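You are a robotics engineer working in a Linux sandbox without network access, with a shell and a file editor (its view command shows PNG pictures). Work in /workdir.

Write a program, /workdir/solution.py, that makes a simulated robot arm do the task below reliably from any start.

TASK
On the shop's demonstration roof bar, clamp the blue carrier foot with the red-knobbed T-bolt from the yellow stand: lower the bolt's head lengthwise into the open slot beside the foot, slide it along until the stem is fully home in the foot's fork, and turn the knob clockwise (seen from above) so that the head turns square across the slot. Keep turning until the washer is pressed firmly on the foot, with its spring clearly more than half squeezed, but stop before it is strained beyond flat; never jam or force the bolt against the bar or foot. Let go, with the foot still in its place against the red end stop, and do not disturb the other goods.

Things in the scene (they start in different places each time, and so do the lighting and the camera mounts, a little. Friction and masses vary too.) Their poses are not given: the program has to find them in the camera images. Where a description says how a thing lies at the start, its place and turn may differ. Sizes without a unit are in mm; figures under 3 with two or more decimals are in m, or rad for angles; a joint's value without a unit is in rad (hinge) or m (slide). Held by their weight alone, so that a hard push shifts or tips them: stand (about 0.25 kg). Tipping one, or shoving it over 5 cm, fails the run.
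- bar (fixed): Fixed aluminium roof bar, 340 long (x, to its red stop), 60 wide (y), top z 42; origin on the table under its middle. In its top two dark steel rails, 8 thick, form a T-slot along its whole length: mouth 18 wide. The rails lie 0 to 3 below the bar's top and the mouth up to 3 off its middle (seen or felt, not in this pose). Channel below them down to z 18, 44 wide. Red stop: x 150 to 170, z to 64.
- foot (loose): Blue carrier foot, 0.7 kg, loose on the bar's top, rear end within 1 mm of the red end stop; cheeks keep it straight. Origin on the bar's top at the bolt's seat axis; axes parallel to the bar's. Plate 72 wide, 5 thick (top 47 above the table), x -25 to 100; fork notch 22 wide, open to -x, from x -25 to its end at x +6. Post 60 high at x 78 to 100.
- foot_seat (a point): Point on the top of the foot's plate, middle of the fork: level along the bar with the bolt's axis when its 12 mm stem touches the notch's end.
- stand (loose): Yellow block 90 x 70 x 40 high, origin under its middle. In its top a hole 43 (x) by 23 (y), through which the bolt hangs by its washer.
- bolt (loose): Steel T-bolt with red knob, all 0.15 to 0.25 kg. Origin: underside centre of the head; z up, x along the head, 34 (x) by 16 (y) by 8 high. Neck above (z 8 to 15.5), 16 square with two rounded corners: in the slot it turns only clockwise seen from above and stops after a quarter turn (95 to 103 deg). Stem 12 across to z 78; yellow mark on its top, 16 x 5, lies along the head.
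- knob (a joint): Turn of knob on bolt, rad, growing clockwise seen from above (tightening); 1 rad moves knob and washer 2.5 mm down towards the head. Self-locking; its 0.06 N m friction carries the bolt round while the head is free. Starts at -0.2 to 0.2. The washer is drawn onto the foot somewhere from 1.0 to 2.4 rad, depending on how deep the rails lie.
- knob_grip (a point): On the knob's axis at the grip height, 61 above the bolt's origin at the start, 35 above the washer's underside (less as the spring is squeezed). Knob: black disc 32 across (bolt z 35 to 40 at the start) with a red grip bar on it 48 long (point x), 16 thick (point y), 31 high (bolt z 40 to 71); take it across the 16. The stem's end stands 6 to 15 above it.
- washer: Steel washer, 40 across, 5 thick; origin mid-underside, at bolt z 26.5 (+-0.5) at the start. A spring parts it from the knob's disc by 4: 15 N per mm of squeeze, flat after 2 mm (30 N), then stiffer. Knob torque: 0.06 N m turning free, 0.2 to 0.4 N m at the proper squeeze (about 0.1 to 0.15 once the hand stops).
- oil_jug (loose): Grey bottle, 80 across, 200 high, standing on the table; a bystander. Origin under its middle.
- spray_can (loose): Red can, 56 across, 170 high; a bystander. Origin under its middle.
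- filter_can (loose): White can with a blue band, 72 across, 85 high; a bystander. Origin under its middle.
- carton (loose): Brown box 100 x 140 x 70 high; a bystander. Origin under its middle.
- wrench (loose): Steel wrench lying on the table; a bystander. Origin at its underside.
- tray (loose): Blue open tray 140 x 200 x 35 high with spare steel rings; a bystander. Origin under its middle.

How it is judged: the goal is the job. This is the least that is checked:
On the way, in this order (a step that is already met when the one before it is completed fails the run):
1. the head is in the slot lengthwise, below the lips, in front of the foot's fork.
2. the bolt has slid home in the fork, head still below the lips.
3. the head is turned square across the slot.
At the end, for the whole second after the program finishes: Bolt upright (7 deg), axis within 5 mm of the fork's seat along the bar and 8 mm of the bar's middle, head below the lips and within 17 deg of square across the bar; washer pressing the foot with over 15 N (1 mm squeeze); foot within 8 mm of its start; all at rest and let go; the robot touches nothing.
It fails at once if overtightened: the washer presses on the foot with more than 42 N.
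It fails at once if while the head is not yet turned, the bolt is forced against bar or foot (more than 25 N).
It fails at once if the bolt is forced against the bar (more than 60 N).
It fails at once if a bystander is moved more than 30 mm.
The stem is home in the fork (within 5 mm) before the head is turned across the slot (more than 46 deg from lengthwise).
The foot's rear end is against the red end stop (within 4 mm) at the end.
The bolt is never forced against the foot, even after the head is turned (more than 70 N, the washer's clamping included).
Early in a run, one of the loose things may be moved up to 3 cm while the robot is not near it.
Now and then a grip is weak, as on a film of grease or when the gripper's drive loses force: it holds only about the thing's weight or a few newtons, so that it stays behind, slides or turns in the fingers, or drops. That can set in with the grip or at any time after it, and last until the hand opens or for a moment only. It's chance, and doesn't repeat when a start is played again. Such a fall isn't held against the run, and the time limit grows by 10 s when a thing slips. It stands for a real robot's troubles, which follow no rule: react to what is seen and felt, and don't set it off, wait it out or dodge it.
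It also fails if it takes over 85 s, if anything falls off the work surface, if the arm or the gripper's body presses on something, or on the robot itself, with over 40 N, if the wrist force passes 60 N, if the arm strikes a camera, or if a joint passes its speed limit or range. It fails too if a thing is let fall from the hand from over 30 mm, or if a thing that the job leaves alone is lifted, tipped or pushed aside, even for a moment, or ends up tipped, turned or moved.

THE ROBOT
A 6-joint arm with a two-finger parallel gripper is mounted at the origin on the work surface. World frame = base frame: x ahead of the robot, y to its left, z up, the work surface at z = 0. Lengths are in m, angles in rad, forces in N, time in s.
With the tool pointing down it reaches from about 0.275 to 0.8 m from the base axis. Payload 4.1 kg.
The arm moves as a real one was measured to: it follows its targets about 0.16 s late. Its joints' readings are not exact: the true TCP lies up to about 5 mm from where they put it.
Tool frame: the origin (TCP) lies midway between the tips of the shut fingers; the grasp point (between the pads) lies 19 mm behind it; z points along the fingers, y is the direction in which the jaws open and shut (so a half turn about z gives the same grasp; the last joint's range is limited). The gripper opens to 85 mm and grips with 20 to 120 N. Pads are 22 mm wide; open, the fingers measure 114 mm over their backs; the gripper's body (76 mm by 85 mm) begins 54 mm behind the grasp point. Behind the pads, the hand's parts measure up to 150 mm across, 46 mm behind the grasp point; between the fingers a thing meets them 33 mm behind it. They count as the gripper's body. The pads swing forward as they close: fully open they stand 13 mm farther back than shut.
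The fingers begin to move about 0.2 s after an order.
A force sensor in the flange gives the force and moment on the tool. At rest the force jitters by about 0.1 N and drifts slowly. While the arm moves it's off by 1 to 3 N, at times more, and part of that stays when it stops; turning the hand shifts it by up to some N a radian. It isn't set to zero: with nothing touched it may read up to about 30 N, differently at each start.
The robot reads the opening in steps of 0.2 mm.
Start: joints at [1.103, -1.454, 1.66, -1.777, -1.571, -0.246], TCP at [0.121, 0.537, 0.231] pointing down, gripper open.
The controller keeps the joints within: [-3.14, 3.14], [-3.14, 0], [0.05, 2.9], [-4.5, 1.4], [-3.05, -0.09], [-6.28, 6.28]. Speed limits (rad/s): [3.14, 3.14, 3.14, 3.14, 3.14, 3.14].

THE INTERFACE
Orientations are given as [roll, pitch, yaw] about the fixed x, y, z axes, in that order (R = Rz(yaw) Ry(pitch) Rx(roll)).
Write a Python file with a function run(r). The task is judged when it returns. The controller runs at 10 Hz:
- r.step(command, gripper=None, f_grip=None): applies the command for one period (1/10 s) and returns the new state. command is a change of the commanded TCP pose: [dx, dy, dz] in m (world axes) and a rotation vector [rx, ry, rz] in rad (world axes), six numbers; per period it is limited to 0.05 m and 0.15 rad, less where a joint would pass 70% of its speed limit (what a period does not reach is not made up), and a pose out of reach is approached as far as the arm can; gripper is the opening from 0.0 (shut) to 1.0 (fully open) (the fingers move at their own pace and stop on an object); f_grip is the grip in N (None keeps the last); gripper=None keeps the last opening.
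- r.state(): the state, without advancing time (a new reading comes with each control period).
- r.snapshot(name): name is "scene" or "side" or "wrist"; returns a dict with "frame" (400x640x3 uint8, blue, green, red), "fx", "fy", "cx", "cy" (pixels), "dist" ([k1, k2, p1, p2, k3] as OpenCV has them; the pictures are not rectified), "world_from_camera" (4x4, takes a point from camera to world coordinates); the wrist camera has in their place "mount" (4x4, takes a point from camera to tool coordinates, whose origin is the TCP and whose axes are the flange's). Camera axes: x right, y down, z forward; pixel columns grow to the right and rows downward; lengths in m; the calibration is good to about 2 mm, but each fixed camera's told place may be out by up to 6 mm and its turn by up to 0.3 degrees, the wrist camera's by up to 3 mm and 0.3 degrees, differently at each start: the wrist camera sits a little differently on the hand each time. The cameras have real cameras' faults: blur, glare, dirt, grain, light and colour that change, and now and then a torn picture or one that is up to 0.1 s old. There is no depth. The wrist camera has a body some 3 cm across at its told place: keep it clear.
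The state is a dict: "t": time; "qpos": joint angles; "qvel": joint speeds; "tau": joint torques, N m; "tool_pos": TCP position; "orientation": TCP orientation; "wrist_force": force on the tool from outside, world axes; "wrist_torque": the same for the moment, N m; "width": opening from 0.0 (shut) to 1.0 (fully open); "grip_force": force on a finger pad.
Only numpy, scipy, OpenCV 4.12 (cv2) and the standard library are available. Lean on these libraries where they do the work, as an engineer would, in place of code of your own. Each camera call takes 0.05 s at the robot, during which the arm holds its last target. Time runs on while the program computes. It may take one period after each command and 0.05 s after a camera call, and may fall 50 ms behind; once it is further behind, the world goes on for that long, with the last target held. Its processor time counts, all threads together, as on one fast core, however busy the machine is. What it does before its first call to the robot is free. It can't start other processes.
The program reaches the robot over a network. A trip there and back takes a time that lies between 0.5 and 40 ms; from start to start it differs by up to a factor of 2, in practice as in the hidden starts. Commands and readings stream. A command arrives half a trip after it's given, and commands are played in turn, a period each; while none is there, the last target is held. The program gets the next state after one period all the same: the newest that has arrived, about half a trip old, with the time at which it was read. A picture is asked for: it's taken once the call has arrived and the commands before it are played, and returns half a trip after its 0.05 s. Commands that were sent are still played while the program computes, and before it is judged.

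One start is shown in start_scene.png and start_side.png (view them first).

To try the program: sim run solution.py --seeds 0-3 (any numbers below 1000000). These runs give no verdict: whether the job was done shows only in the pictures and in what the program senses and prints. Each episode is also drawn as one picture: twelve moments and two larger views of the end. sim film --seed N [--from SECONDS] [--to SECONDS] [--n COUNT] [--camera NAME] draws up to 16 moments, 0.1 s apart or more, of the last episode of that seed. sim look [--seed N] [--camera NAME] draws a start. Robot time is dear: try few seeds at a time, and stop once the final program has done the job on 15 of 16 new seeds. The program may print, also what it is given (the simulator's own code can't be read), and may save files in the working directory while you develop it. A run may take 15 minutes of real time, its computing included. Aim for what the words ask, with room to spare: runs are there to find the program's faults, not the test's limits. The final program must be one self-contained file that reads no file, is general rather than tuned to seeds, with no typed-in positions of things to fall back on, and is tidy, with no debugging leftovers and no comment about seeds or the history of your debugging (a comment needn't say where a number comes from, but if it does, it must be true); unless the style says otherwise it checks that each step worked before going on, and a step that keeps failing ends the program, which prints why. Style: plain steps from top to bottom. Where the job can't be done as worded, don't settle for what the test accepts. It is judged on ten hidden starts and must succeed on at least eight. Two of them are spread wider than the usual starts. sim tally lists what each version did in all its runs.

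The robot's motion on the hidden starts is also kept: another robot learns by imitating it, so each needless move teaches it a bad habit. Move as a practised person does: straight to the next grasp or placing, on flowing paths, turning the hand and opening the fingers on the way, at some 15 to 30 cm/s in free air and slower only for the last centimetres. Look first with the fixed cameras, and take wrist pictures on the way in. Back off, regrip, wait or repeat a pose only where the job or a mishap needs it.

```bash
cd /workdir; ls -la; sim --help; nproc; python3 -c "import cv2,scipy,numpy;print(cv2.__version__,scipy.__version__,numpy.__version__)"
```

View /workdir/start_scene.png

View /workdir/start_side.png

```text
total 708
drwxr-xr-x  3 agent agent   4096 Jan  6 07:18 .
drwxr-xr-x 23 root  root    4096 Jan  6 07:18 ..
drwxr-xr-x  2 agent agent   4096 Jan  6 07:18 pics
-rw-r--r--  1 agent agent 328449 Jan  1  1970 start_scene.png
-rw-r--r--  1 agent agent 378845 Jan  1  1970 start_side.png
usage: sim [-h] {run,look,film,tally} ...

positional arguments:
  {run,look,film,tally}

options:
  -h, --help            show this help message and exit
4
4.12.0 1.16.1 2.3.5
```

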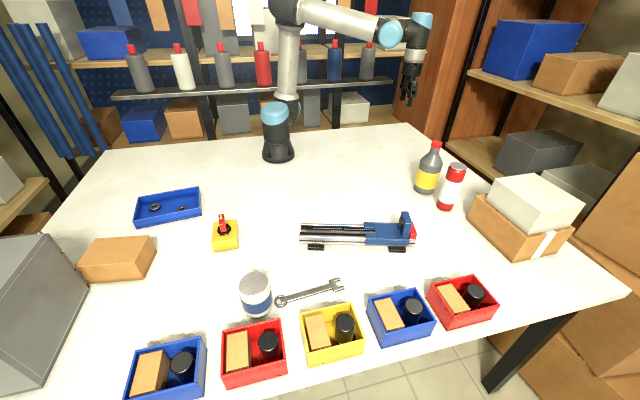

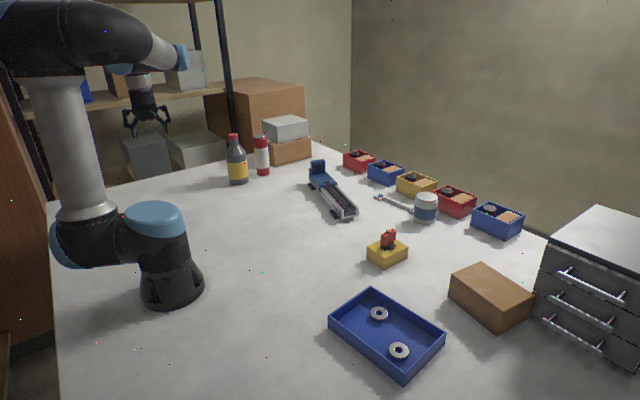

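```bash
cd /workdir; for c in run look film tally; do sim $c --help; done; ls pics; sim tally
```

```text
usage: sim run [-h] [--seeds SEEDS] [--film] program

positional arguments:
  program

options:
  -h, --help     show this help message and exit
  --seeds SEEDS
  --film
usage: sim look [-h] [--seed SEED] [--camera CAMERA]

options:
  -h, --help       show this help message and exit
  --seed SEED
  --camera CAMERA
usage: sim film [-h] [--seed SEED] [--from START] [--to STOP] [--n N]
                [--camera CAMERA]

options:
  -h, --help       show this help message and exit
  --seed SEED
  --from START
  --to STOP
  --n N
  --camera CAMERA
usage: sim tally [-h] [program]

positional arguments:
  program

options:
  -h, --help  show this help message and exit
no runs yet
```

```bash
cd /workdir; for s in 1 2 3 4 5 6; do sim look --seed $s; done; sim look --seed 1 --camera wrist; ls pics
```

```text
picture: /workdir/pics/look_1.png
picture: /workdir/pics/look_2.png
picture: /workdir/pics/look_3.png
picture: /workdir/pics/look_4.png
picture: /workdir/pics/look_5.png
picture: /workdir/pics/look_6.png
picture: /workdir/pics/look_7.png
look_1.png
look_2.png
look_3.png
look_4.png
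look_5.png
look_6.png
look_7.png
```

```bash
cd /workdir; python3 -c "
import cv2,numpy as np
im=[cv2.imread(f'pics/look_{i}.png') for i in range(1,8)]
print([i.shape for i in im])
cv2.imwrite('m.png',np.vstack([np.hstack(im[i:i+2]) for i in (0,2,4)]))"
```

View /workdir/m.png

View /workdir/pics/look_7.png

```text
[(400, 640, 3), (400, 640, 3), (400, 640, 3), (400, 640, 3), (400, 640, 3), (400, 640, 3), (400, 640, 3)]
```

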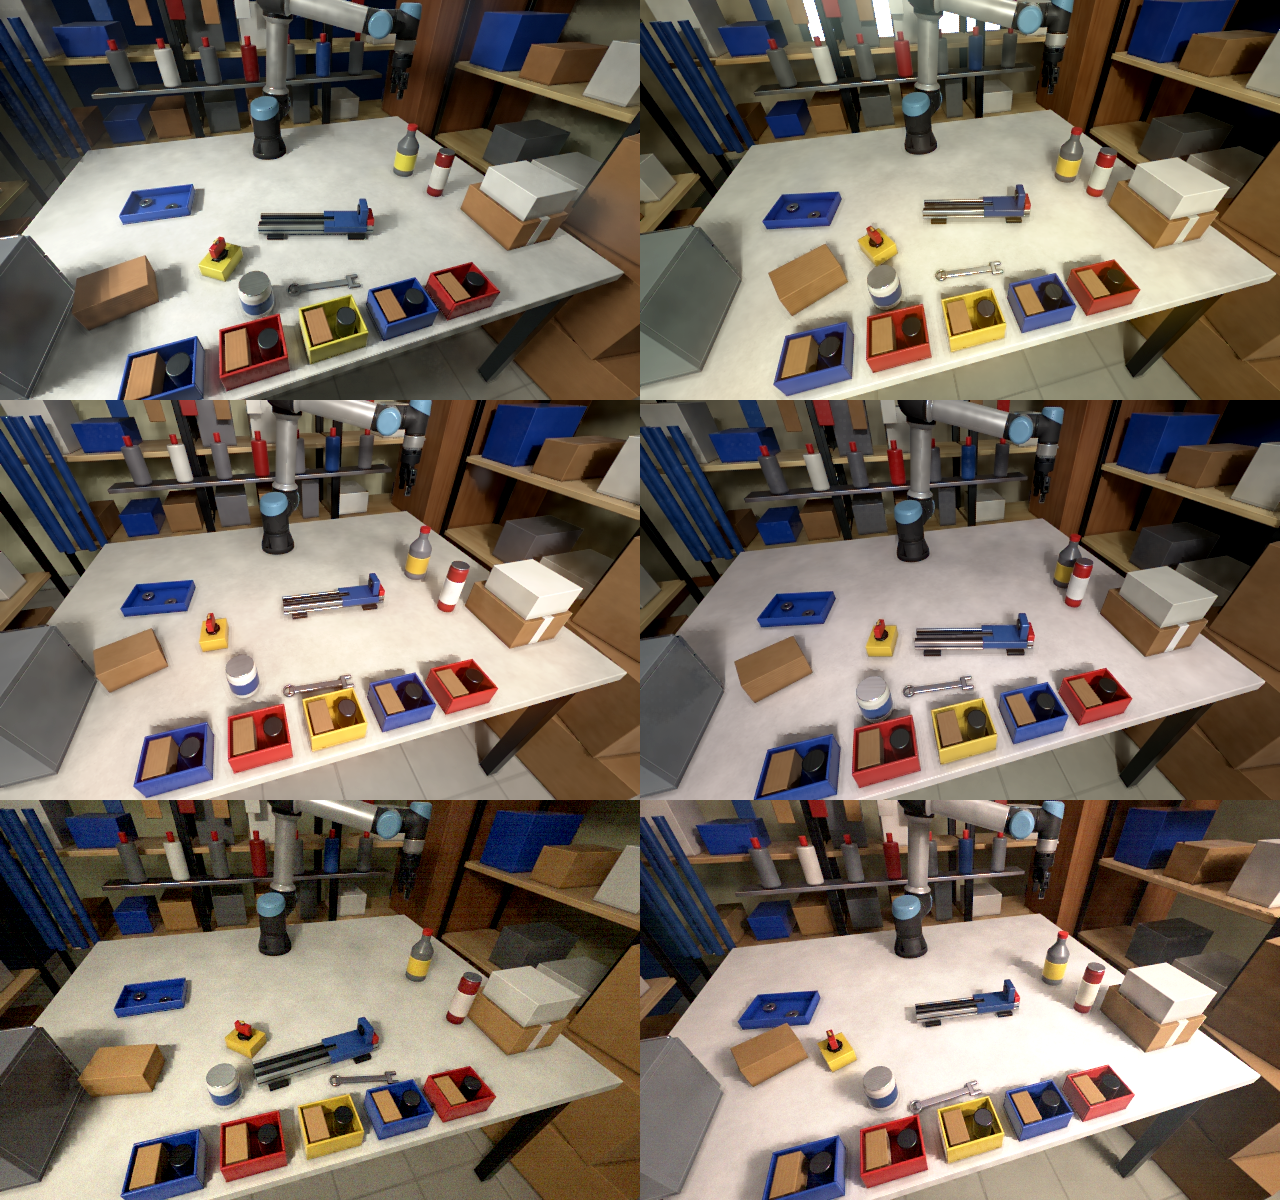

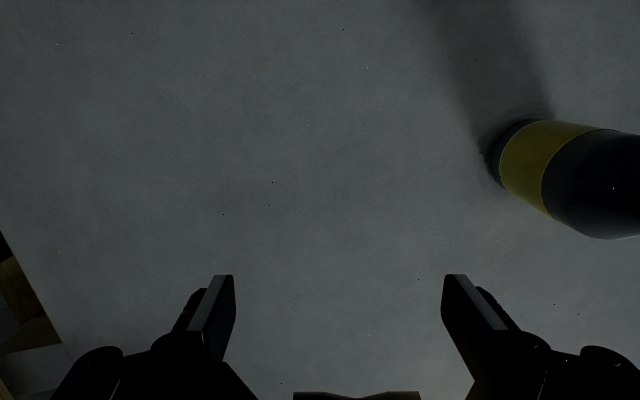

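```bash
cd /workdir; mkdir -p data; cat > cap.py <<'E'
import pickle,time,numpy as np
def run(r):
    d={'state':r.state()}
    for n in ('scene','side','wrist'):
        d[n]=r.snapshot(n)
    d['scene2']=r.snapshot('scene');d['side2']=r.snapshot('side')
    import os
    k=len([f for f in os.listdir('data') if f.startswith('cap')])
    nm='data/cap_%d.pkl'%int(abs(d['scene']['world_from_camera'][0,3])*1e7)
    pickle.dump(d,open(nm,'wb'))
    np.set_printoptions(precision=4,suppress=True)
    print(nm,d['state'])
    for n in ('scene','side','wrist'):
        print(n,{k:v for k,v in d[n].items() if k!='frame'})
E
time sim run cap.py --seeds 0-1; ls data pics; sim tally
```

```text
seed 0: ran (1.57 s)
  peaks (forces smoothed over 0.04 s; joint_speed as a share of its limit): {'wrist_N': 0.02, 'joint_speed': 0.0}
  printed:
    data/cap_11631999.pkl {'t': 0.0, 'qpos': array([ 1.1029, -1.4535,  1.66  , -1.7773, -1.5708, -0.2461]), 'qvel': array([ 0.0003, -0.0005, -0.0008, -0.0003, -0.0013,  0.0003]), 'tau': array([  0.0041, -28.0692, -22.6527,  -2.5088,  -0.0046,   0.0021]), 'tool_pos': array([0.121 , 0.5365, 0.2313]), 'orientation': array([3.1416, 0.    , 1.349 ]), 'wrist_force': array([  5.25  ,   9.389 , -15.6819]), 'wrist_torque': array([ 0.2521, -0.314 , -0.1023]), 'grip_force': 0.0, 'width': 1.0011709601873535}
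    scene {'fx': 276.77777777777777, 'fy': 276.77777777777777, 'cx': 319.5, 'cy': 199.5, 'dist': array([0.0016, 0.    , 0.    , 0.    , 0.    ]), 'world_from_camera': array([[ 0.251 ,  0.6115, -0.7504,  1.1632],
           [ 0.968 , -0.1544,  0.198 , -0.0941],
           [ 0.0052, -0.776 , -0.6307,  0.6256],
           [ 0.    ,  0.    ,  0.    ,  1.    ]])}
    side {'fx': 366.35, 'fy': 366.46, 'cx': 321.98, 'cy': 193.03, 'dist': array([-0.0326,  0.0369, -0.0002, -0.0002, -0.0128]), 'world_from_camera': array([[ 0.8131, -0.2473,  0.527 , -0.1053],
           [-0.5821, -0.3583,  0.73  , -0.7916],
           [ 0.0083, -0.9003, -0.4352,  0.583 ],
           [ 0.    ,  0.    ,  0.    ,  1.    ]])}
    wrist {'fx': 362.85833333333335, 'fy': 361.925, 'cx': 312.625, 'cy': 201.79999999999998, 'dist': array([-0.0527,  0.0588,  0.0007,  0.0004, -0.0192]), 'mount': array([[-0.0004, -0.9486, -0.3165,  0.0814],
           [ 1.    , -0.0002, -0.0008, -0.0133],
           [ 0.0007, -0.3165,  0.9486, -0.1427],
           [ 0.    ,  0.    ,  0.    ,  1.    ]])}
seed 1: ran (1.56 s)
  peaks (forces smoothed over 0.04 s; joint_speed as a share of its limit): {'wrist_N': 0.02, 'joint_speed': 0.0}
  printed:
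    data/cap_11659933.pkl {'t': 0.0, 'qpos': array([ 1.1029, -1.4535,  1.66  , -1.7773, -1.5708, -0.2461]), 'qvel': array([-0.0003, -0.0001, -0.0007,  0.    ,  0.0005,  0.0011]), 'tau': array([  0.0052, -28.0761, -22.6501,  -2.508 ,   0.0012,   0.0049]), 'tool_pos': array([0.121 , 0.5365, 0.2313]), 'orientation': array([ 3.1416, -0.    ,  1.349 ]), 'wrist_force': array([ 1.2044, -9.4509, -4.0573]), 'wrist_torque': array([-0.0957,  0.0353, -0.0898]), 'grip_force': 0.0, 'width': 1.0011709601873535}
    scene {'fx': 276.77777777777777, 'fy': 276.77777777777777, 'cx': 319.5, 'cy': 199.5, 'dist': array([0.0016, 0.    , 0.    , 0.    , 0.    ]), 'world_from_camera': array([[ 0.289 ,  0.5785, -0.7628,  1.166 ],
           [ 0.9573, -0.1677,  0.2355, -0.1155],
           [ 0.0083, -0.7983, -0.6022,  0.5872],
           [ 0.    ,  0.    ,  0.    ,  1.    ]])}
    side {'fx': 366.35, 'fy': 366.46, 'cx': 321.98, 'cy': 193.03, 'dist': array([-0.0326,  0.0369, -0.0002, -0.0002, -0.0128]), 'world_from_camera': array([[ 0.8038, -0.2833,  0.5231, -0.1057],
           [-0.5944, -0.3468,  0.7255, -0.7773],
           [-0.0241, -0.8941, -0.4471,  0.5974],
           [ 0.    ,  0.    ,  0.    ,  1.    ]])}
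    wrist {'fx': 362.85833333333335, 'fy': 361.925, 'cx': 312.625, 'cy': 201.79999999999998, 'dist': array([-0.0527,  0.0588,  0.0007,  0.0004, -0.0192]), 'mount': array([[-0.0004, -0.9486, -0.3165,  0.0814],
           [ 1.    , -0.0002, -0.0008, -0.0133],
           [ 0.0007, -0.3165,  0.9486, -0.1427],
           [ 0.    ,  0.    ,  0.    ,  1.    ]])}
2 run
data:
cap_11631999.pkl
cap_11659933.pkl

pics:
look_1.png
look_2.png
look_3.png
look_4.png
look_5.png
look_6.png
look_7.png
version 1, cap.py: 2 runs, on seeds 0-1; peak wrist force 0 N, highest fall 0 mm, largest shift of a thing to be left alone 0 mm
The program as it stands hasn't run.

real	0m9.680s
user	0m0.032s
sys	0m0.004s
```

```bash
cd /workdir; cat > lib0.py <<'E'
import numpy as np,cv2,pickle,glob
def proj(c,P,T=None):
    T=c['world_from_camera'] if T is None else T
    Pc=(np.asarray(P,float).reshape(-1,3)-T[:3,3])@T[:3,:3]
    K=np.array([[c['fx'],0,c['cx']],[0,c['fy'],c['cy']],[0,0,1]])
    return cv2.projectPoints(Pc,np.zeros(3),np.zeros(3),K,c['dist'])[0][:,0]
def ortho(c,z,res=0.001):
    X,Y=np.meshgrid(np.arange(0.2,0.9,res),np.arange(-0.5,0.5,res),indexing='ij')
    uv=proj(c,np.stack([X,Y,X*0+z],-1)).reshape(*X.shape,2).astype('f4')
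    return cv2.remap(c['frame'],uv[...,0],uv[...,1],cv2.INTER_CUBIC)
E
python3 -c "
from lib0 import *
o=[]
for f in sorted(glob.glob('data/cap*')):
    d=pickle.load(open(f,'rb'))
    o.append(np.hstack([ortho(d['scene'],.042),ortho(d['side'],.042)]))
cv2.imwrite('m.png',np.vstack(o))"
```

View /workdir/m.png

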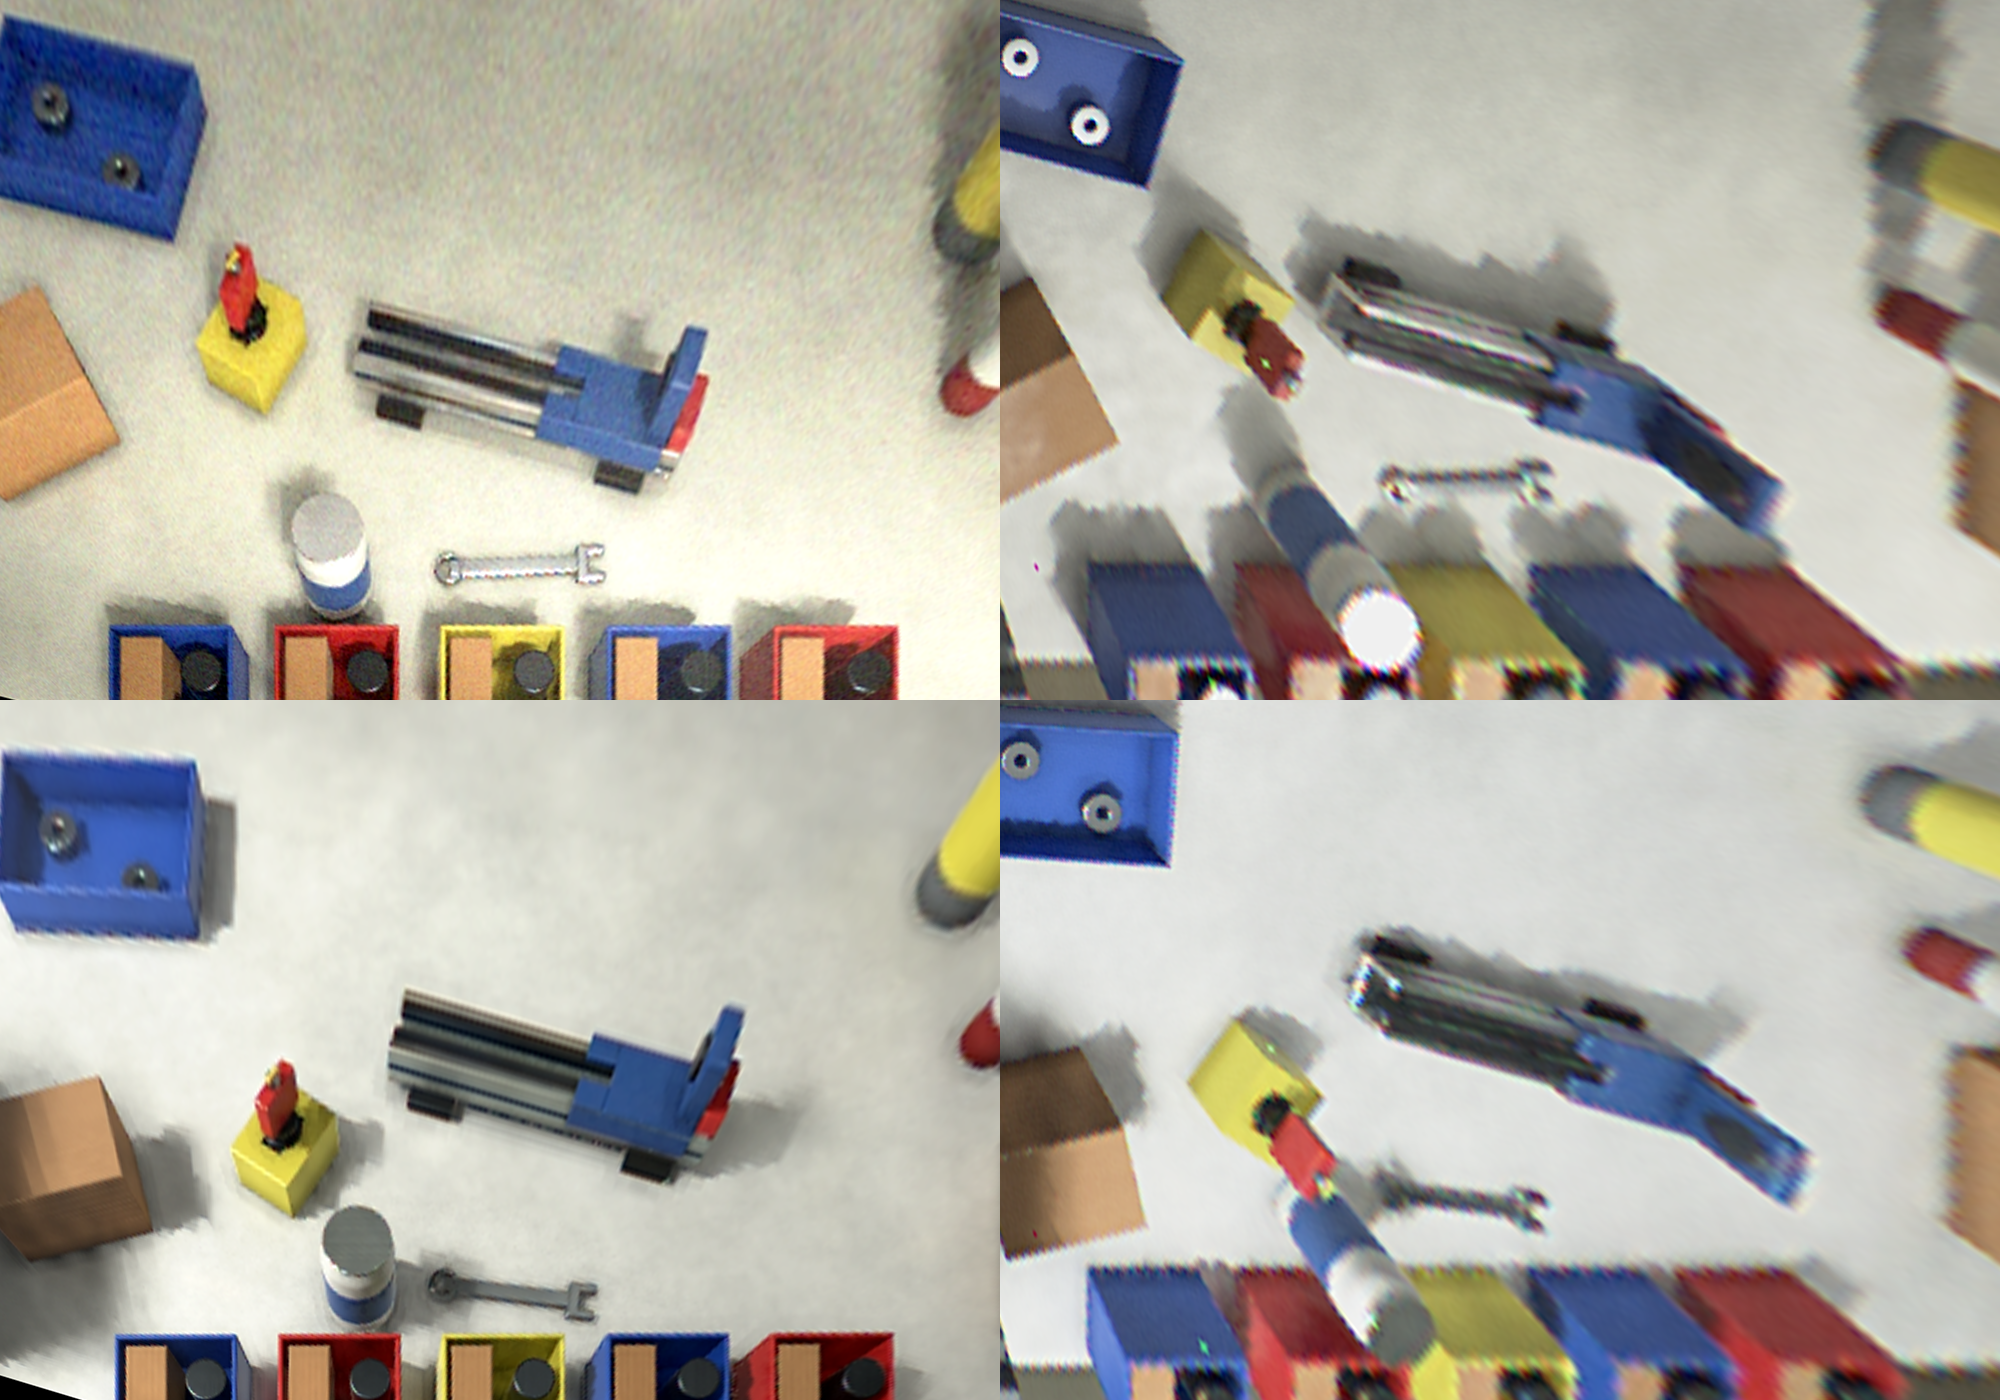

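```bash
cd /workdir; sed -i '/print(n,/d;/for n in (.scene.,.side.,.wrist.):$/{x;s/^/x/;/xx/{x;d};x}' cap.py; sed -i "s/print(nm,d\['state'\])/print(nm)/" cap.py; cat cap.py; sim run cap.py --seeds 2-11 | grep data/
python3 -c "
from lib0 import *
o=[]
for f in sorted(glob.glob('data/cap*')):
    d=pickle.load(open(f,'rb'))
    o.append(d['side']['frame'])
cv2.imwrite('m.png',np.vstack([np.hstack(o[i:i+3]) for i in (0,3,6,9)]))"
```

View /workdir/m.png

```text
import pickle,time,numpy as np
def run(r):
    d={'state':r.state()}
    for n in ('scene','side','wrist'):
        d[n]=r.snapshot(n)
    d['scene2']=r.snapshot('scene');d['side2']=r.snapshot('side')
    import os
    k=len([f for f in os.listdir('data') if f.startswith('cap')])
    nm='data/cap_%d.pkl'%int(abs(d['scene']['world_from_camera'][0,3])*1e7)
    pickle.dump(d,open(nm,'wb'))
    np.set_printoptions(precision=4,suppress=True)
    print(nm)
    data/cap_11825082.pkl
    data/cap_11817320.pkl
    data/cap_11793034.pkl
    data/cap_11695315.pkl
    data/cap_11648624.pkl
    data/cap_11574489.pkl
    data/cap_11965065.pkl
    data/cap_11707454.pkl
    data/cap_11663568.pkl
    data/cap_11579364.pkl
```

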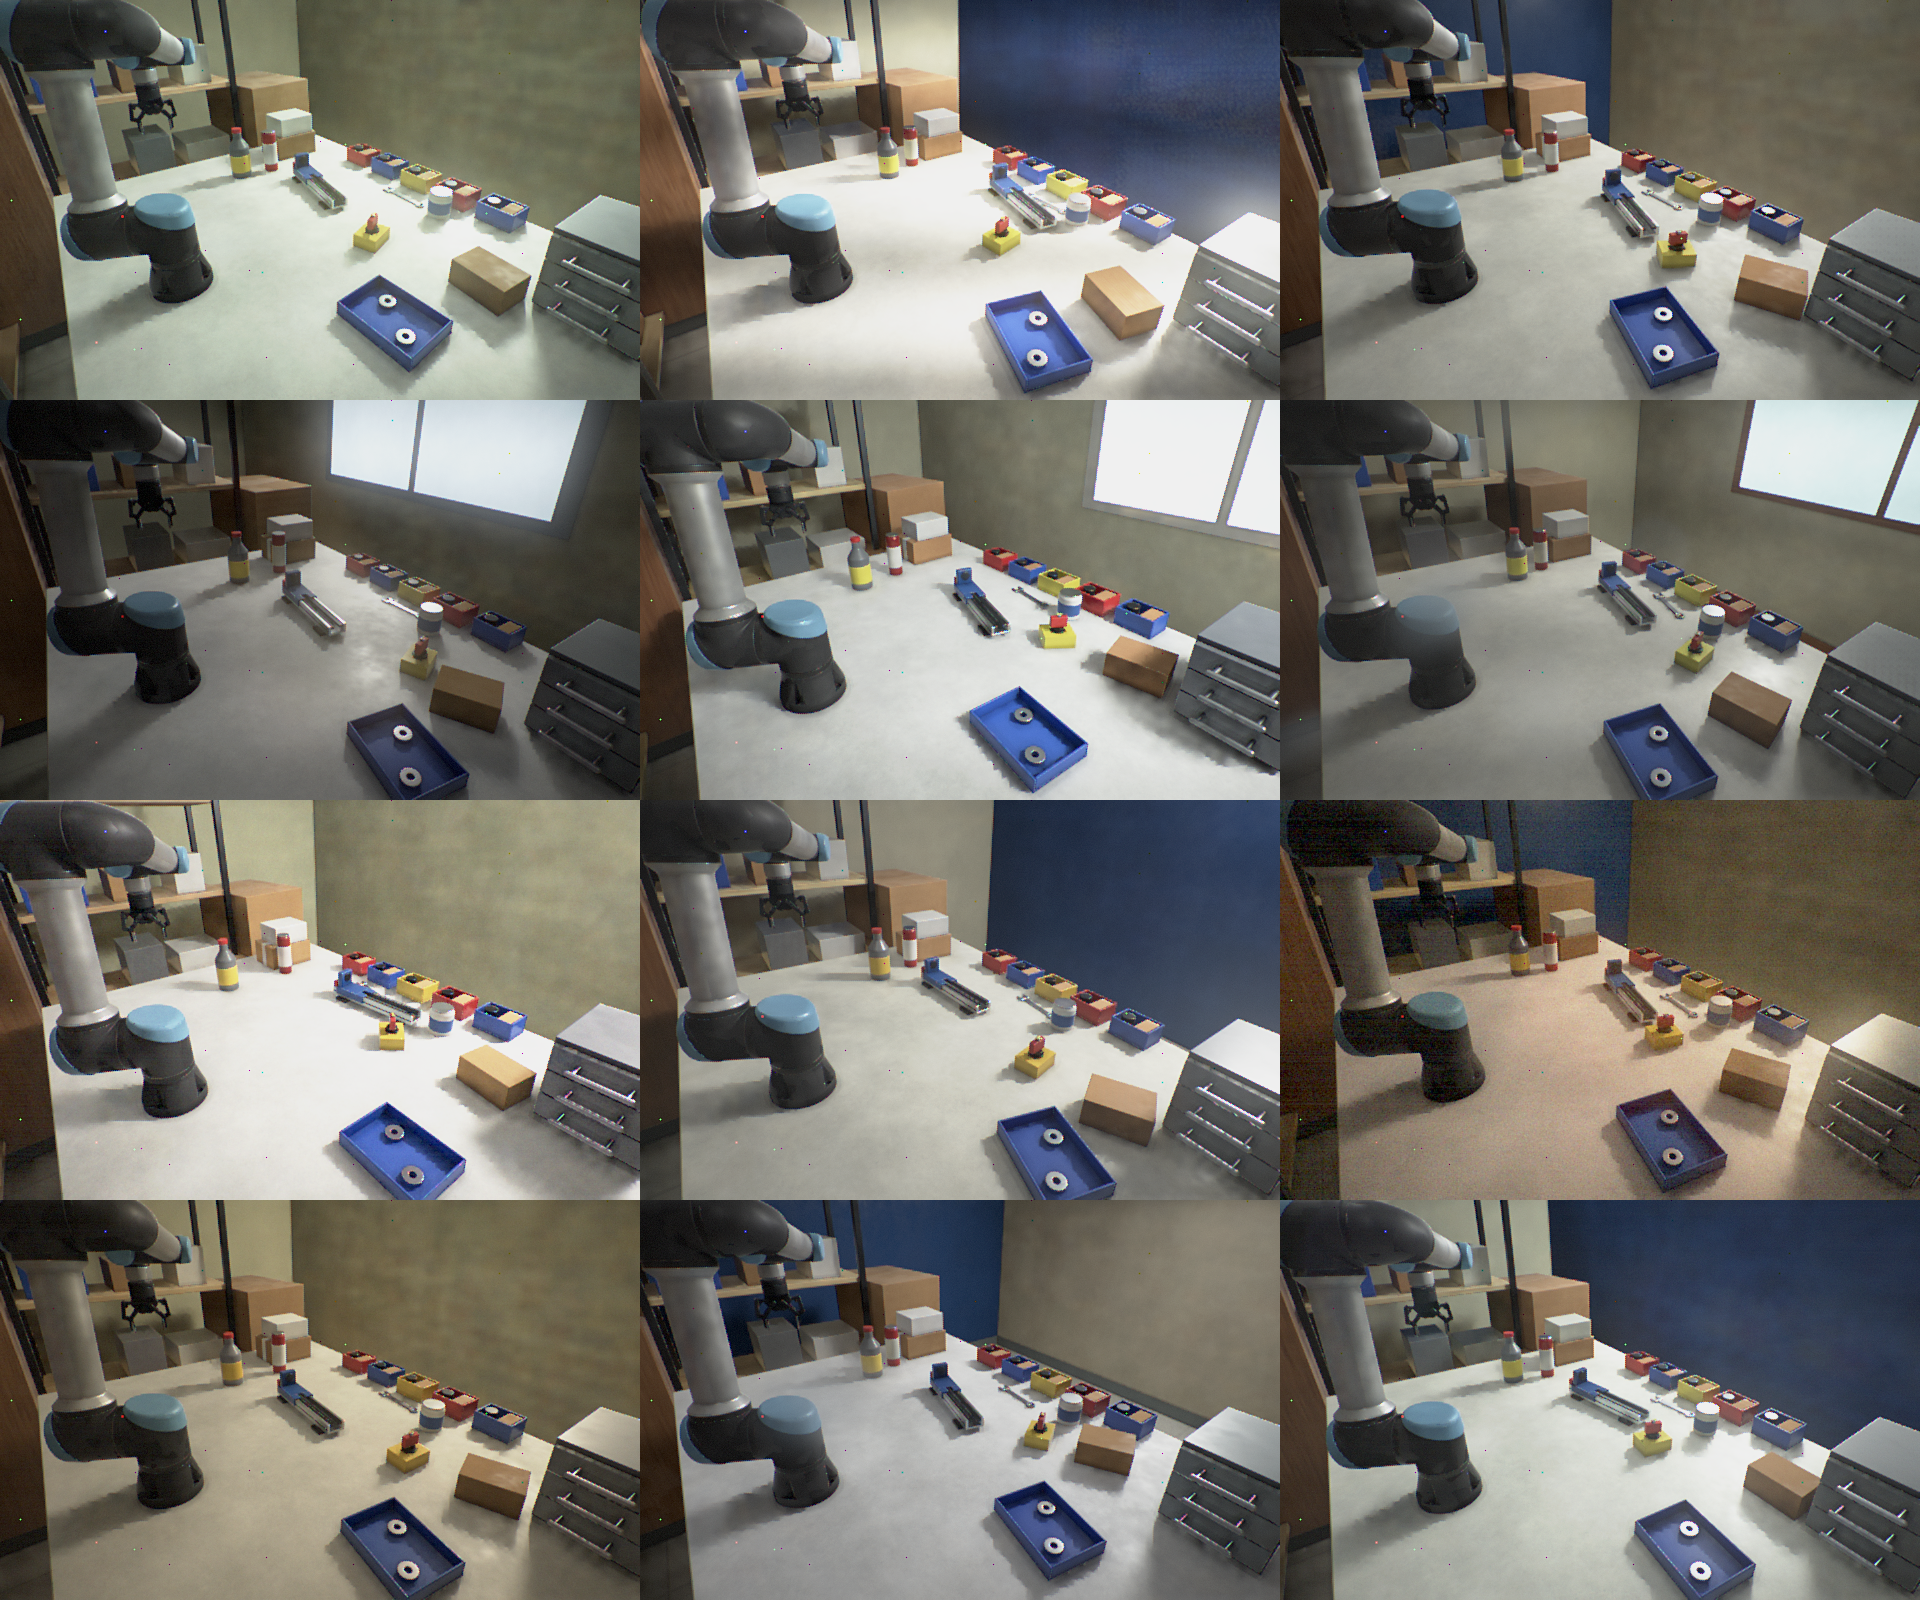

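```bash
cd /workdir; cat > vis.py <<'E'
import itertools
import cv2
import numpy as np
from scipy.optimize import least_squares, minimize
from scipy.spatial.transform import Rotation

cv2.setNumThreads(1)
MM = 1e-3


def box(x0, x1, y0, y1, z0, z1):
    """Corners of a box given in mm."""
    return np.array(list(itertools.product((x0, x1), (y0, y1), (z0, z1)))) * MM


def disc(radius, z0, z1):
    """Points on the two rims of a cylinder given in mm."""
    a = np.linspace(0, 2 * np.pi, 12, endpoint=False)
    return np.vstack([np.c_[radius * np.cos(a), radius * np.sin(a), np.full(12, z)] for z in (z0, z1)]) * MM


def rot_z(angle):
    c, s = np.cos(angle), np.sin(angle)
    return np.array([[c, -s, 0], [s, c, 0], [0, 0, 1]])


def place(points, x, y, yaw, z=0.0):
    return points @ rot_z(yaw).T + (x, y, z)


def wrap(angle, period=2 * np.pi):
    return (angle + period / 2) % period - period / 2


class View:
    """A picture together with the camera that took it."""

    def __init__(self, shot, pose):
        self.frame = shot["frame"]
        self.K = np.array([[shot["fx"], 0, shot["cx"]], [0, shot["fy"], shot["cy"]], [0, 0, 1]])
        self.dist = np.asarray(shot["dist"], float)
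        self.R, self.eye = pose[:3, :3], pose[:3, 3]

    def project(self, points):
        local = (np.reshape(points, (-1, 3)) - self.eye) @ self.R
        return cv2.projectPoints(local, np.zeros(3), np.zeros(3), self.K, self.dist)[0][:, 0]

    def on_level(self, pixels, z):
        """Where the rays through the pixels meet the level z."""
        flat = cv2.undistortPoints(np.reshape(pixels, (-1, 1, 2)).astype(float), self.K, self.dist)[:, 0]
        rays = np.c_[flat, np.ones(len(flat))] @ self.R.T
        return self.eye + rays * ((z - self.eye[2]) / rays[:, 2:])


OTHER, YELLOW, RED, BLUE = range(4)


def colour_labels(frame):
    """Label each pixel yellow, red, blue or other, after balancing the colours on the pale table."""
    image = cv2.GaussianBlur(frame, (0, 0), 0.8)
    some = image[::6, ::6].reshape(-1, 3).astype(float)
    grey = some.mean(1)
    usable = some[(grey >= np.percentile(grey, 60)) & (some.max(1) < 250)]
    white = np.median(usable, axis=0) if len(usable) > 50 else np.ones(3)
    image = cv2.transform(image, np.diag(white.min() / white))
    h, s, v = cv2.split(cv2.cvtColor(image, cv2.COLOR_BGR2HSV))
    labels = np.zeros(h.shape, np.uint8)
    labels[(h >= 21) & (h <= 40) & (s > 70) & (v > 25)] = YELLOW
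    labels[((h <= 8) | (h >= 168)) & (s > 70) & (v > 18)] = RED
    labels[(h >= 98) & (h <= 125) & (s > 55) & (v > 18)] = BLUE
    return labels


def blobs(labels, colour, least):
    _, _, stats, centres = cv2.connectedComponentsWithStats((labels == colour).astype(np.uint8))
    return centres[1:][stats[1:, cv2.CC_STAT_AREA] >= least]


def overlap(view, labels, parts):
    """How well (0 to 1) convex parts, painted in order, cover the pixels of their colours."""
    pixels = view.project(np.vstack([p for p, _ in parts]))
    low = np.maximum(pixels.min(0).astype(int) - 5, 0)
    high = np.minimum(pixels.max(0).astype(int) + 6, labels.shape[::-1])
    if np.any(high - low < 3):
        return 0.0
    seen = labels[low[1]:high[1], low[0]:high[0]]
    drawn = np.zeros_like(seen)
    corners = np.round((pixels - low) * 16).astype(np.int32)
    for part, (_, colour) in zip(np.split(corners, np.cumsum([len(p) for p, _ in parts])), parts):
        cv2.fillConvexPoly(drawn, cv2.convexHull(part), colour, shift=4)
    both = np.bincount((seen * 4 + drawn).ravel(), minlength=16).reshape(4, 4)
    shares = 2 * both.diagonal() / (both.sum(0) + both.sum(1) + 1)
    return float(np.mean(shares[list({c for _, c in parts} - {OTHER})]))


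def fit_outline(views, model, guesses, steps):
    """The best of the guessed poses of a model, refined on all views, and its overlap."""
    def misfit(pose):
        parts = model(pose)
        return -np.mean([overlap(view, labels, parts) for view, labels in views])
    if not guesses:
        return None, 0.0
    start = np.array(min(guesses, key=misfit))
    simplex = np.vstack([start, start + np.diag(steps)])
    best = minimize(misfit, start, method="Nelder-Mead", options={"initial_simplex": simplex, "maxfev": 90})
    return best.x, -best.fun


STAND = box(-45, 45, -35, 35, 0, 40)
HUB = disc(18, 40, 53.5)
GRIP_BAR = box(-24, 24, -8, 8, 53.5, 84.5)
PLATE = box(-25, 100, -36, 36, 32, 47)
POST = box(78, 100, -30, 30, 47, 104)
STOP = box(100, 120, -30, 30, 42, 64)


def stand_model(pose):
    x, y, yaw, knob_yaw = pose
    return [(place(STAND, x, y, yaw), YELLOW), (place(HUB, x, y, 0), OTHER), (place(GRIP_BAR, x, y, knob_yaw), RED)]


def foot_model(pose):
    return [(place(STOP, *pose), RED), (place(PLATE, *pose), BLUE), (place(POST, *pose), BLUE)]


def in_reach(points):
    return [p for p in points if 0.25 < np.hypot(p[0], p[1]) < 0.85]


def find_stand(views):
    spots = [p for view, labels in views for p in in_reach(view.on_level(blobs(labels, YELLOW, 80), 0.022))]
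    guesses = [(p[0], p[1], a, a) for p in spots for a in np.arange(6) * np.pi / 6]
    return fit_outline(views, stand_model, guesses, (0.006, 0.006, 0.25, 0.25))


def find_foot(views):
    view, labels = views[0]
    spots = in_reach(view.on_level(blobs(labels, BLUE, 150), 0.052))
    guesses = [(p[0] - 0.05 * np.cos(a), p[1] - 0.05 * np.sin(a), a) for p in spots for a in np.arange(16) * np.pi / 8]
    return fit_outline(views, foot_model, guesses, (0.008, 0.008, 0.15))
E
cat > t1.py <<'E'
from vis import *
import pickle,glob,time
o=[]
np.set_printoptions(precision=3,suppress=True)
for f in sorted(glob.glob('data/cap*')):
    d=pickle.load(open(f,'rb'))
    t=time.process_time()
    vs=[(View(d[n],d[n]['world_from_camera']),colour_labels(d[n]['frame'])) for n in('scene','side')]
    s,q=find_stand(vs);ft,qf=find_foot(vs)
    print(f,s,round(q,2),ft,round(qf,2),round(time.process_time()-t,2))
    row=[]
    for v,l in vs:
      for parts in (stand_model(s),foot_model(ft)):
        c=v.project(np.vstack([p for p,_ in parts])).mean(0).astype(int)-40
        a=v.frame[c[1]:c[1]+80,c[0]:c[0]+80];b=np.array([[200,200,200],[0,255,255],[0,0,255],[255,0,0]],'u1')[l[c[1]:c[1]+80,c[0]:c[0]+80]]
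        a=cv2.resize(a,None,fx=2,fy=2);b=cv2.resize(b,None,fx=2,fy=2,interpolation=0)
        for p,_ in parts: cv2.polylines(b,[cv2.convexHull(((v.project(p)-c+.5)*2).astype('i4'))],True,(0,0,0))
        row+=[a,b]
    o.append(np.hstack(row))
cv2.imwrite('m.png',np.vstack(o))
E
python3 t1.py
```

View /workdir/m.png

```text
data/cap_11574489.pkl [ 0.489 -0.157  0.293  0.374] 0.83 [0.59  0.255 1.619] 0.74 0.22
data/cap_11579364.pkl [ 0.483 -0.127  0.122  0.202] 0.83 [0.679 0.063 1.433] 0.61 0.24
data/cap_11631999.pkl [ 0.521 -0.253  2.604  2.907] 0.87 [0.613 0.064 1.554] 0.61 0.21
data/cap_11648624.pkl [ 0.576 -0.286  0.532  0.307] 0.77 [0.513 0.162 1.66 ] 0.48 0.24
data/cap_11659933.pkl [ 0.626 -0.22   2.639  2.826] 0.85 [0.606 0.177 4.29 ] 0.38 0.22
data/cap_11663568.pkl [ 0.596 -0.258  0.223  0.414] 0.83 [0.661 0.151 1.519] 0.64 0.23
data/cap_11695315.pkl [ 0.579 -0.162  0.763  0.737] 0.87 [0.688 0.07  1.761] 0.66 0.23
data/cap_11707454.pkl [ 0.524 -0.25   0.238  0.196] 0.85 [0.598 0.256 1.952] 0.67 0.21
data/cap_11793034.pkl [ 0.553 -0.158  2.919  2.926] 0.81 [0.647 0.143 1.494] 0.56 0.25
data/cap_11817320.pkl [ 0.545 -0.263  0.076  0.059] 0.85 [0.492 0.165 1.548] 0.63 0.21
data/cap_11825082.pkl [ 0.609 -0.198  0.572  0.649] 0.82 [0.548 0.154 1.429] 0.73 0.23
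data/cap_11965065.pkl [ 0.54  -0.143 -0.104 -0.141] 0.84 [0.587 0.187 1.987] 0.72 0.25
```

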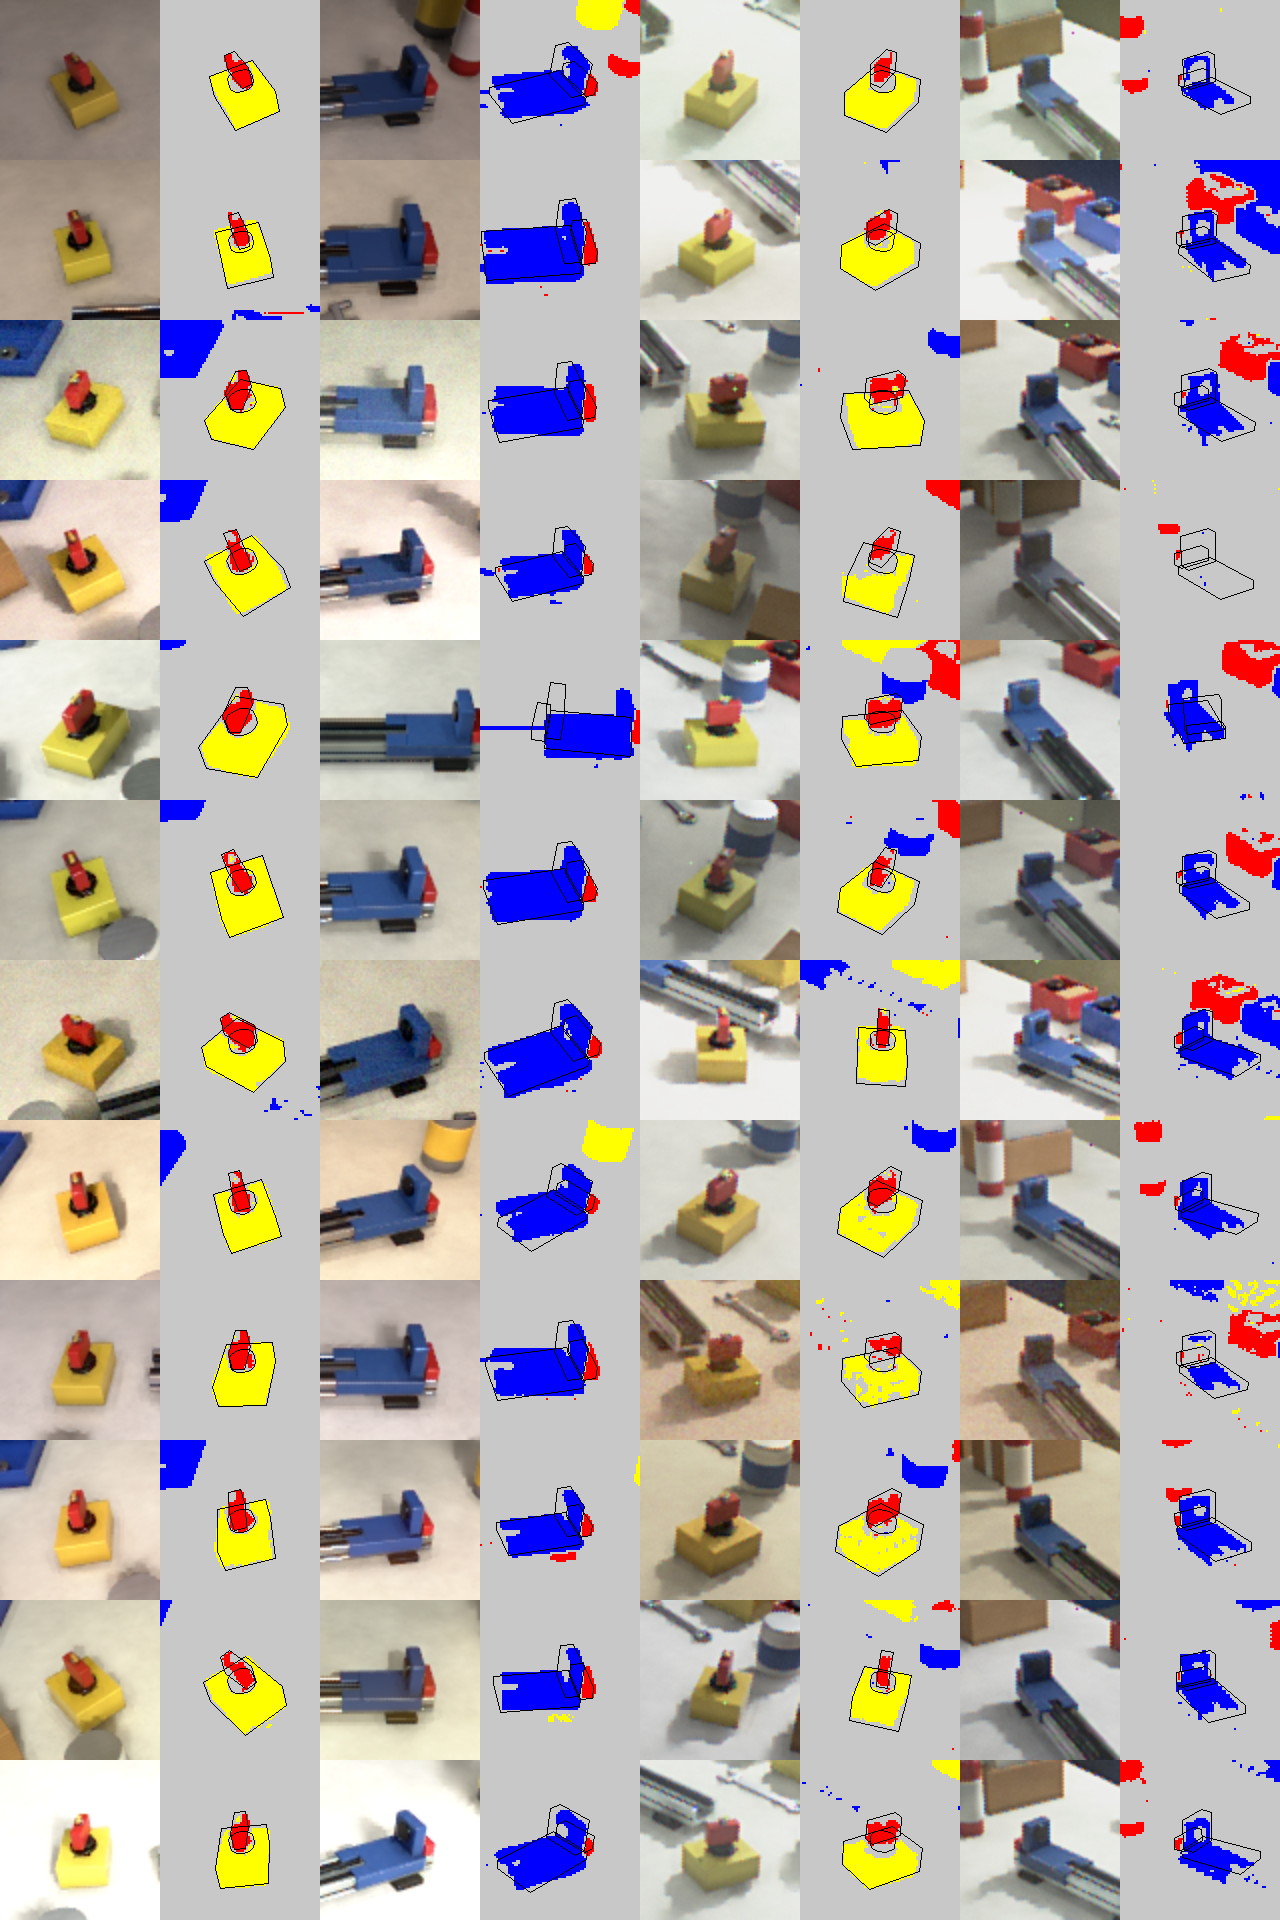

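```bash
cd /workdir; cat > arm.py <<'E'

DT = 0.1
ARM_OF_YAW = 0.18


class Arm:
    def __init__(self, r):
        self.r = r
        self.state = r.state()
        self.target = self.pose()
        self.velocity = np.zeros(4)

    def pose(self):
        return np.r_[self.state["tool_pos"], self.state["orientation"][2]]

    def step(self, change=(0, 0, 0, 0), **grip):
        change = np.asarray(change, float)
        self.state = self.r.step([*change[:3], 0, 0, change[3]], **grip)
        self.target = self.target + change
        self.velocity = change / DT

    def glide(self, goal, speed=0.28, within=0.0, accel=0.7, **grip):
        scale = np.array([1, 1, 1, ARM_OF_YAW])
        while True:
            left = (np.asarray(goal) - self.target) * scale
            far = np.linalg.norm(left)
            if far <= max(within, 1e-5):
                return
            pace = min(speed, far / DT, np.sqrt(2 * accel * far + (accel * DT / 2) ** 2) - accel * DT / 2)
            now = self.velocity * scale
            change = left / far * pace - now
            change *= min(1, 1.5 * accel * DT / (np.linalg.norm(change) + 1e-9))
            self.step((now + change) / scale * DT, **grip)
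E
cat > rec.py <<'E'

import pickle
class Rec:
    def __init__(s,r): s.r=r; s.log=[]; s.pics=[]; s.last=r.state(); s.cmd=np.zeros(6)
    def state(s): return s.r.state()
    def step(s,c,gripper=None,f_grip=None):
        st=s.r.step(c,gripper=gripper,f_grip=f_grip); s.cmd=s.cmd+np.array(c); s.log.append(dict(st,cmd=s.cmd.copy())); s.last=st; return st
    def snapshot(s,n):
        p=s.r.snapshot(n); s.pics.append(dict(p,name=n,before=s.last,after=s.r.state(),i=len(s.log))); return p
_run=run
def run(r):
    R=Rec(r)
    try: _run(R)
    finally:
        nm='data/run_%d_%d.pkl'%(int(abs(R.pics[0]['world_from_camera'][0,3])*1e7),len(R.log))
        pickle.dump((R.log,R.pics),open(nm,'wb')); print(nm)
E
cat > ex1.py <<'E'
def run(r):
    a=Arm(r)
    vs=[]
    for n in('scene','side'):
        s=r.snapshot(n); vs.append((View(s,s['world_from_camera']),colour_labels(s['frame'])))
    s,q=find_stand(vs);f,qf=find_foot(vs)
    print(s,f)
    yaw=a.target[3]+wrap(s[3]-a.target[3],np.pi)
    a.glide([s[0],s[1],0.24,yaw],within=0.12)
    r.snapshot('wrist')
    a.glide([s[0],s[1],0.14,yaw],within=0.06)
    r.snapshot('wrist')
    a.glide([s[0],s[1],0.11,yaw])
    r.snapshot('wrist')
    for i in range(5): a.step()
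    r.snapshot('wrist')
    a.glide([s[0],s[1],0.057,yaw],speed=0.1)
    for i in range(3): a.step()
    r.snapshot('wrist')
    for i in range(12): a.step(gripper=0,f_grip=40)
    r.snapshot('wrist')
    a.glide([s[0],s[1],0.16,yaw],within=0.03)
    r.snapshot('wrist')
    p=place(np.array([-0.06,0,0]),*f)
    a.glide([p[0],p[1],0.15,f[2]],within=0.03)
    r.snapshot('wrist')
    for z in (0.12,0.095):
        a.glide([p[0],p[1],z,f[2]])
        for i in range(5): a.step()
        r.snapshot('wrist')
    # stiffness: touch the bar's top crosswise
    a.glide([p[0],p[1],0.092,f[2]-1.2])
    for i in range(5): a.step()
    r.snapshot('wrist')
    f0=a.state['wrist_force'][2]
    for i in range(50):
        a.step([0,0,-0.0004,0])
        if a.state['wrist_force'][2]-f0>5: break
    for i in range(8): a.step()
    r.snapshot('wrist')
    a.glide([p[0],p[1],0.1,f[2]-np.pi])
    for i in range(5): a.step()
    r.snapshot('wrist')
E
cat vis.py arm.py ex1.py rec.py > dev.py; sim run dev.py --seeds 2
```

```text
seed 2: ran (18.13 s, 0.12 s of it while the program computed)
  peaks (forces smoothed over 0.04 s; joint_speed as a share of its limit): {'wrist_N': 12.08, 'joint_speed': 0.47}
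  printed:
    [ 0.60931976 -0.19812441  0.5719429   0.64911345] [0.54773528 0.15423875 1.42896035]
    data/run_11825082_159.pkl
seed 2 drawn, picture: /workdir/pics/film_13_2.png
1 run
```

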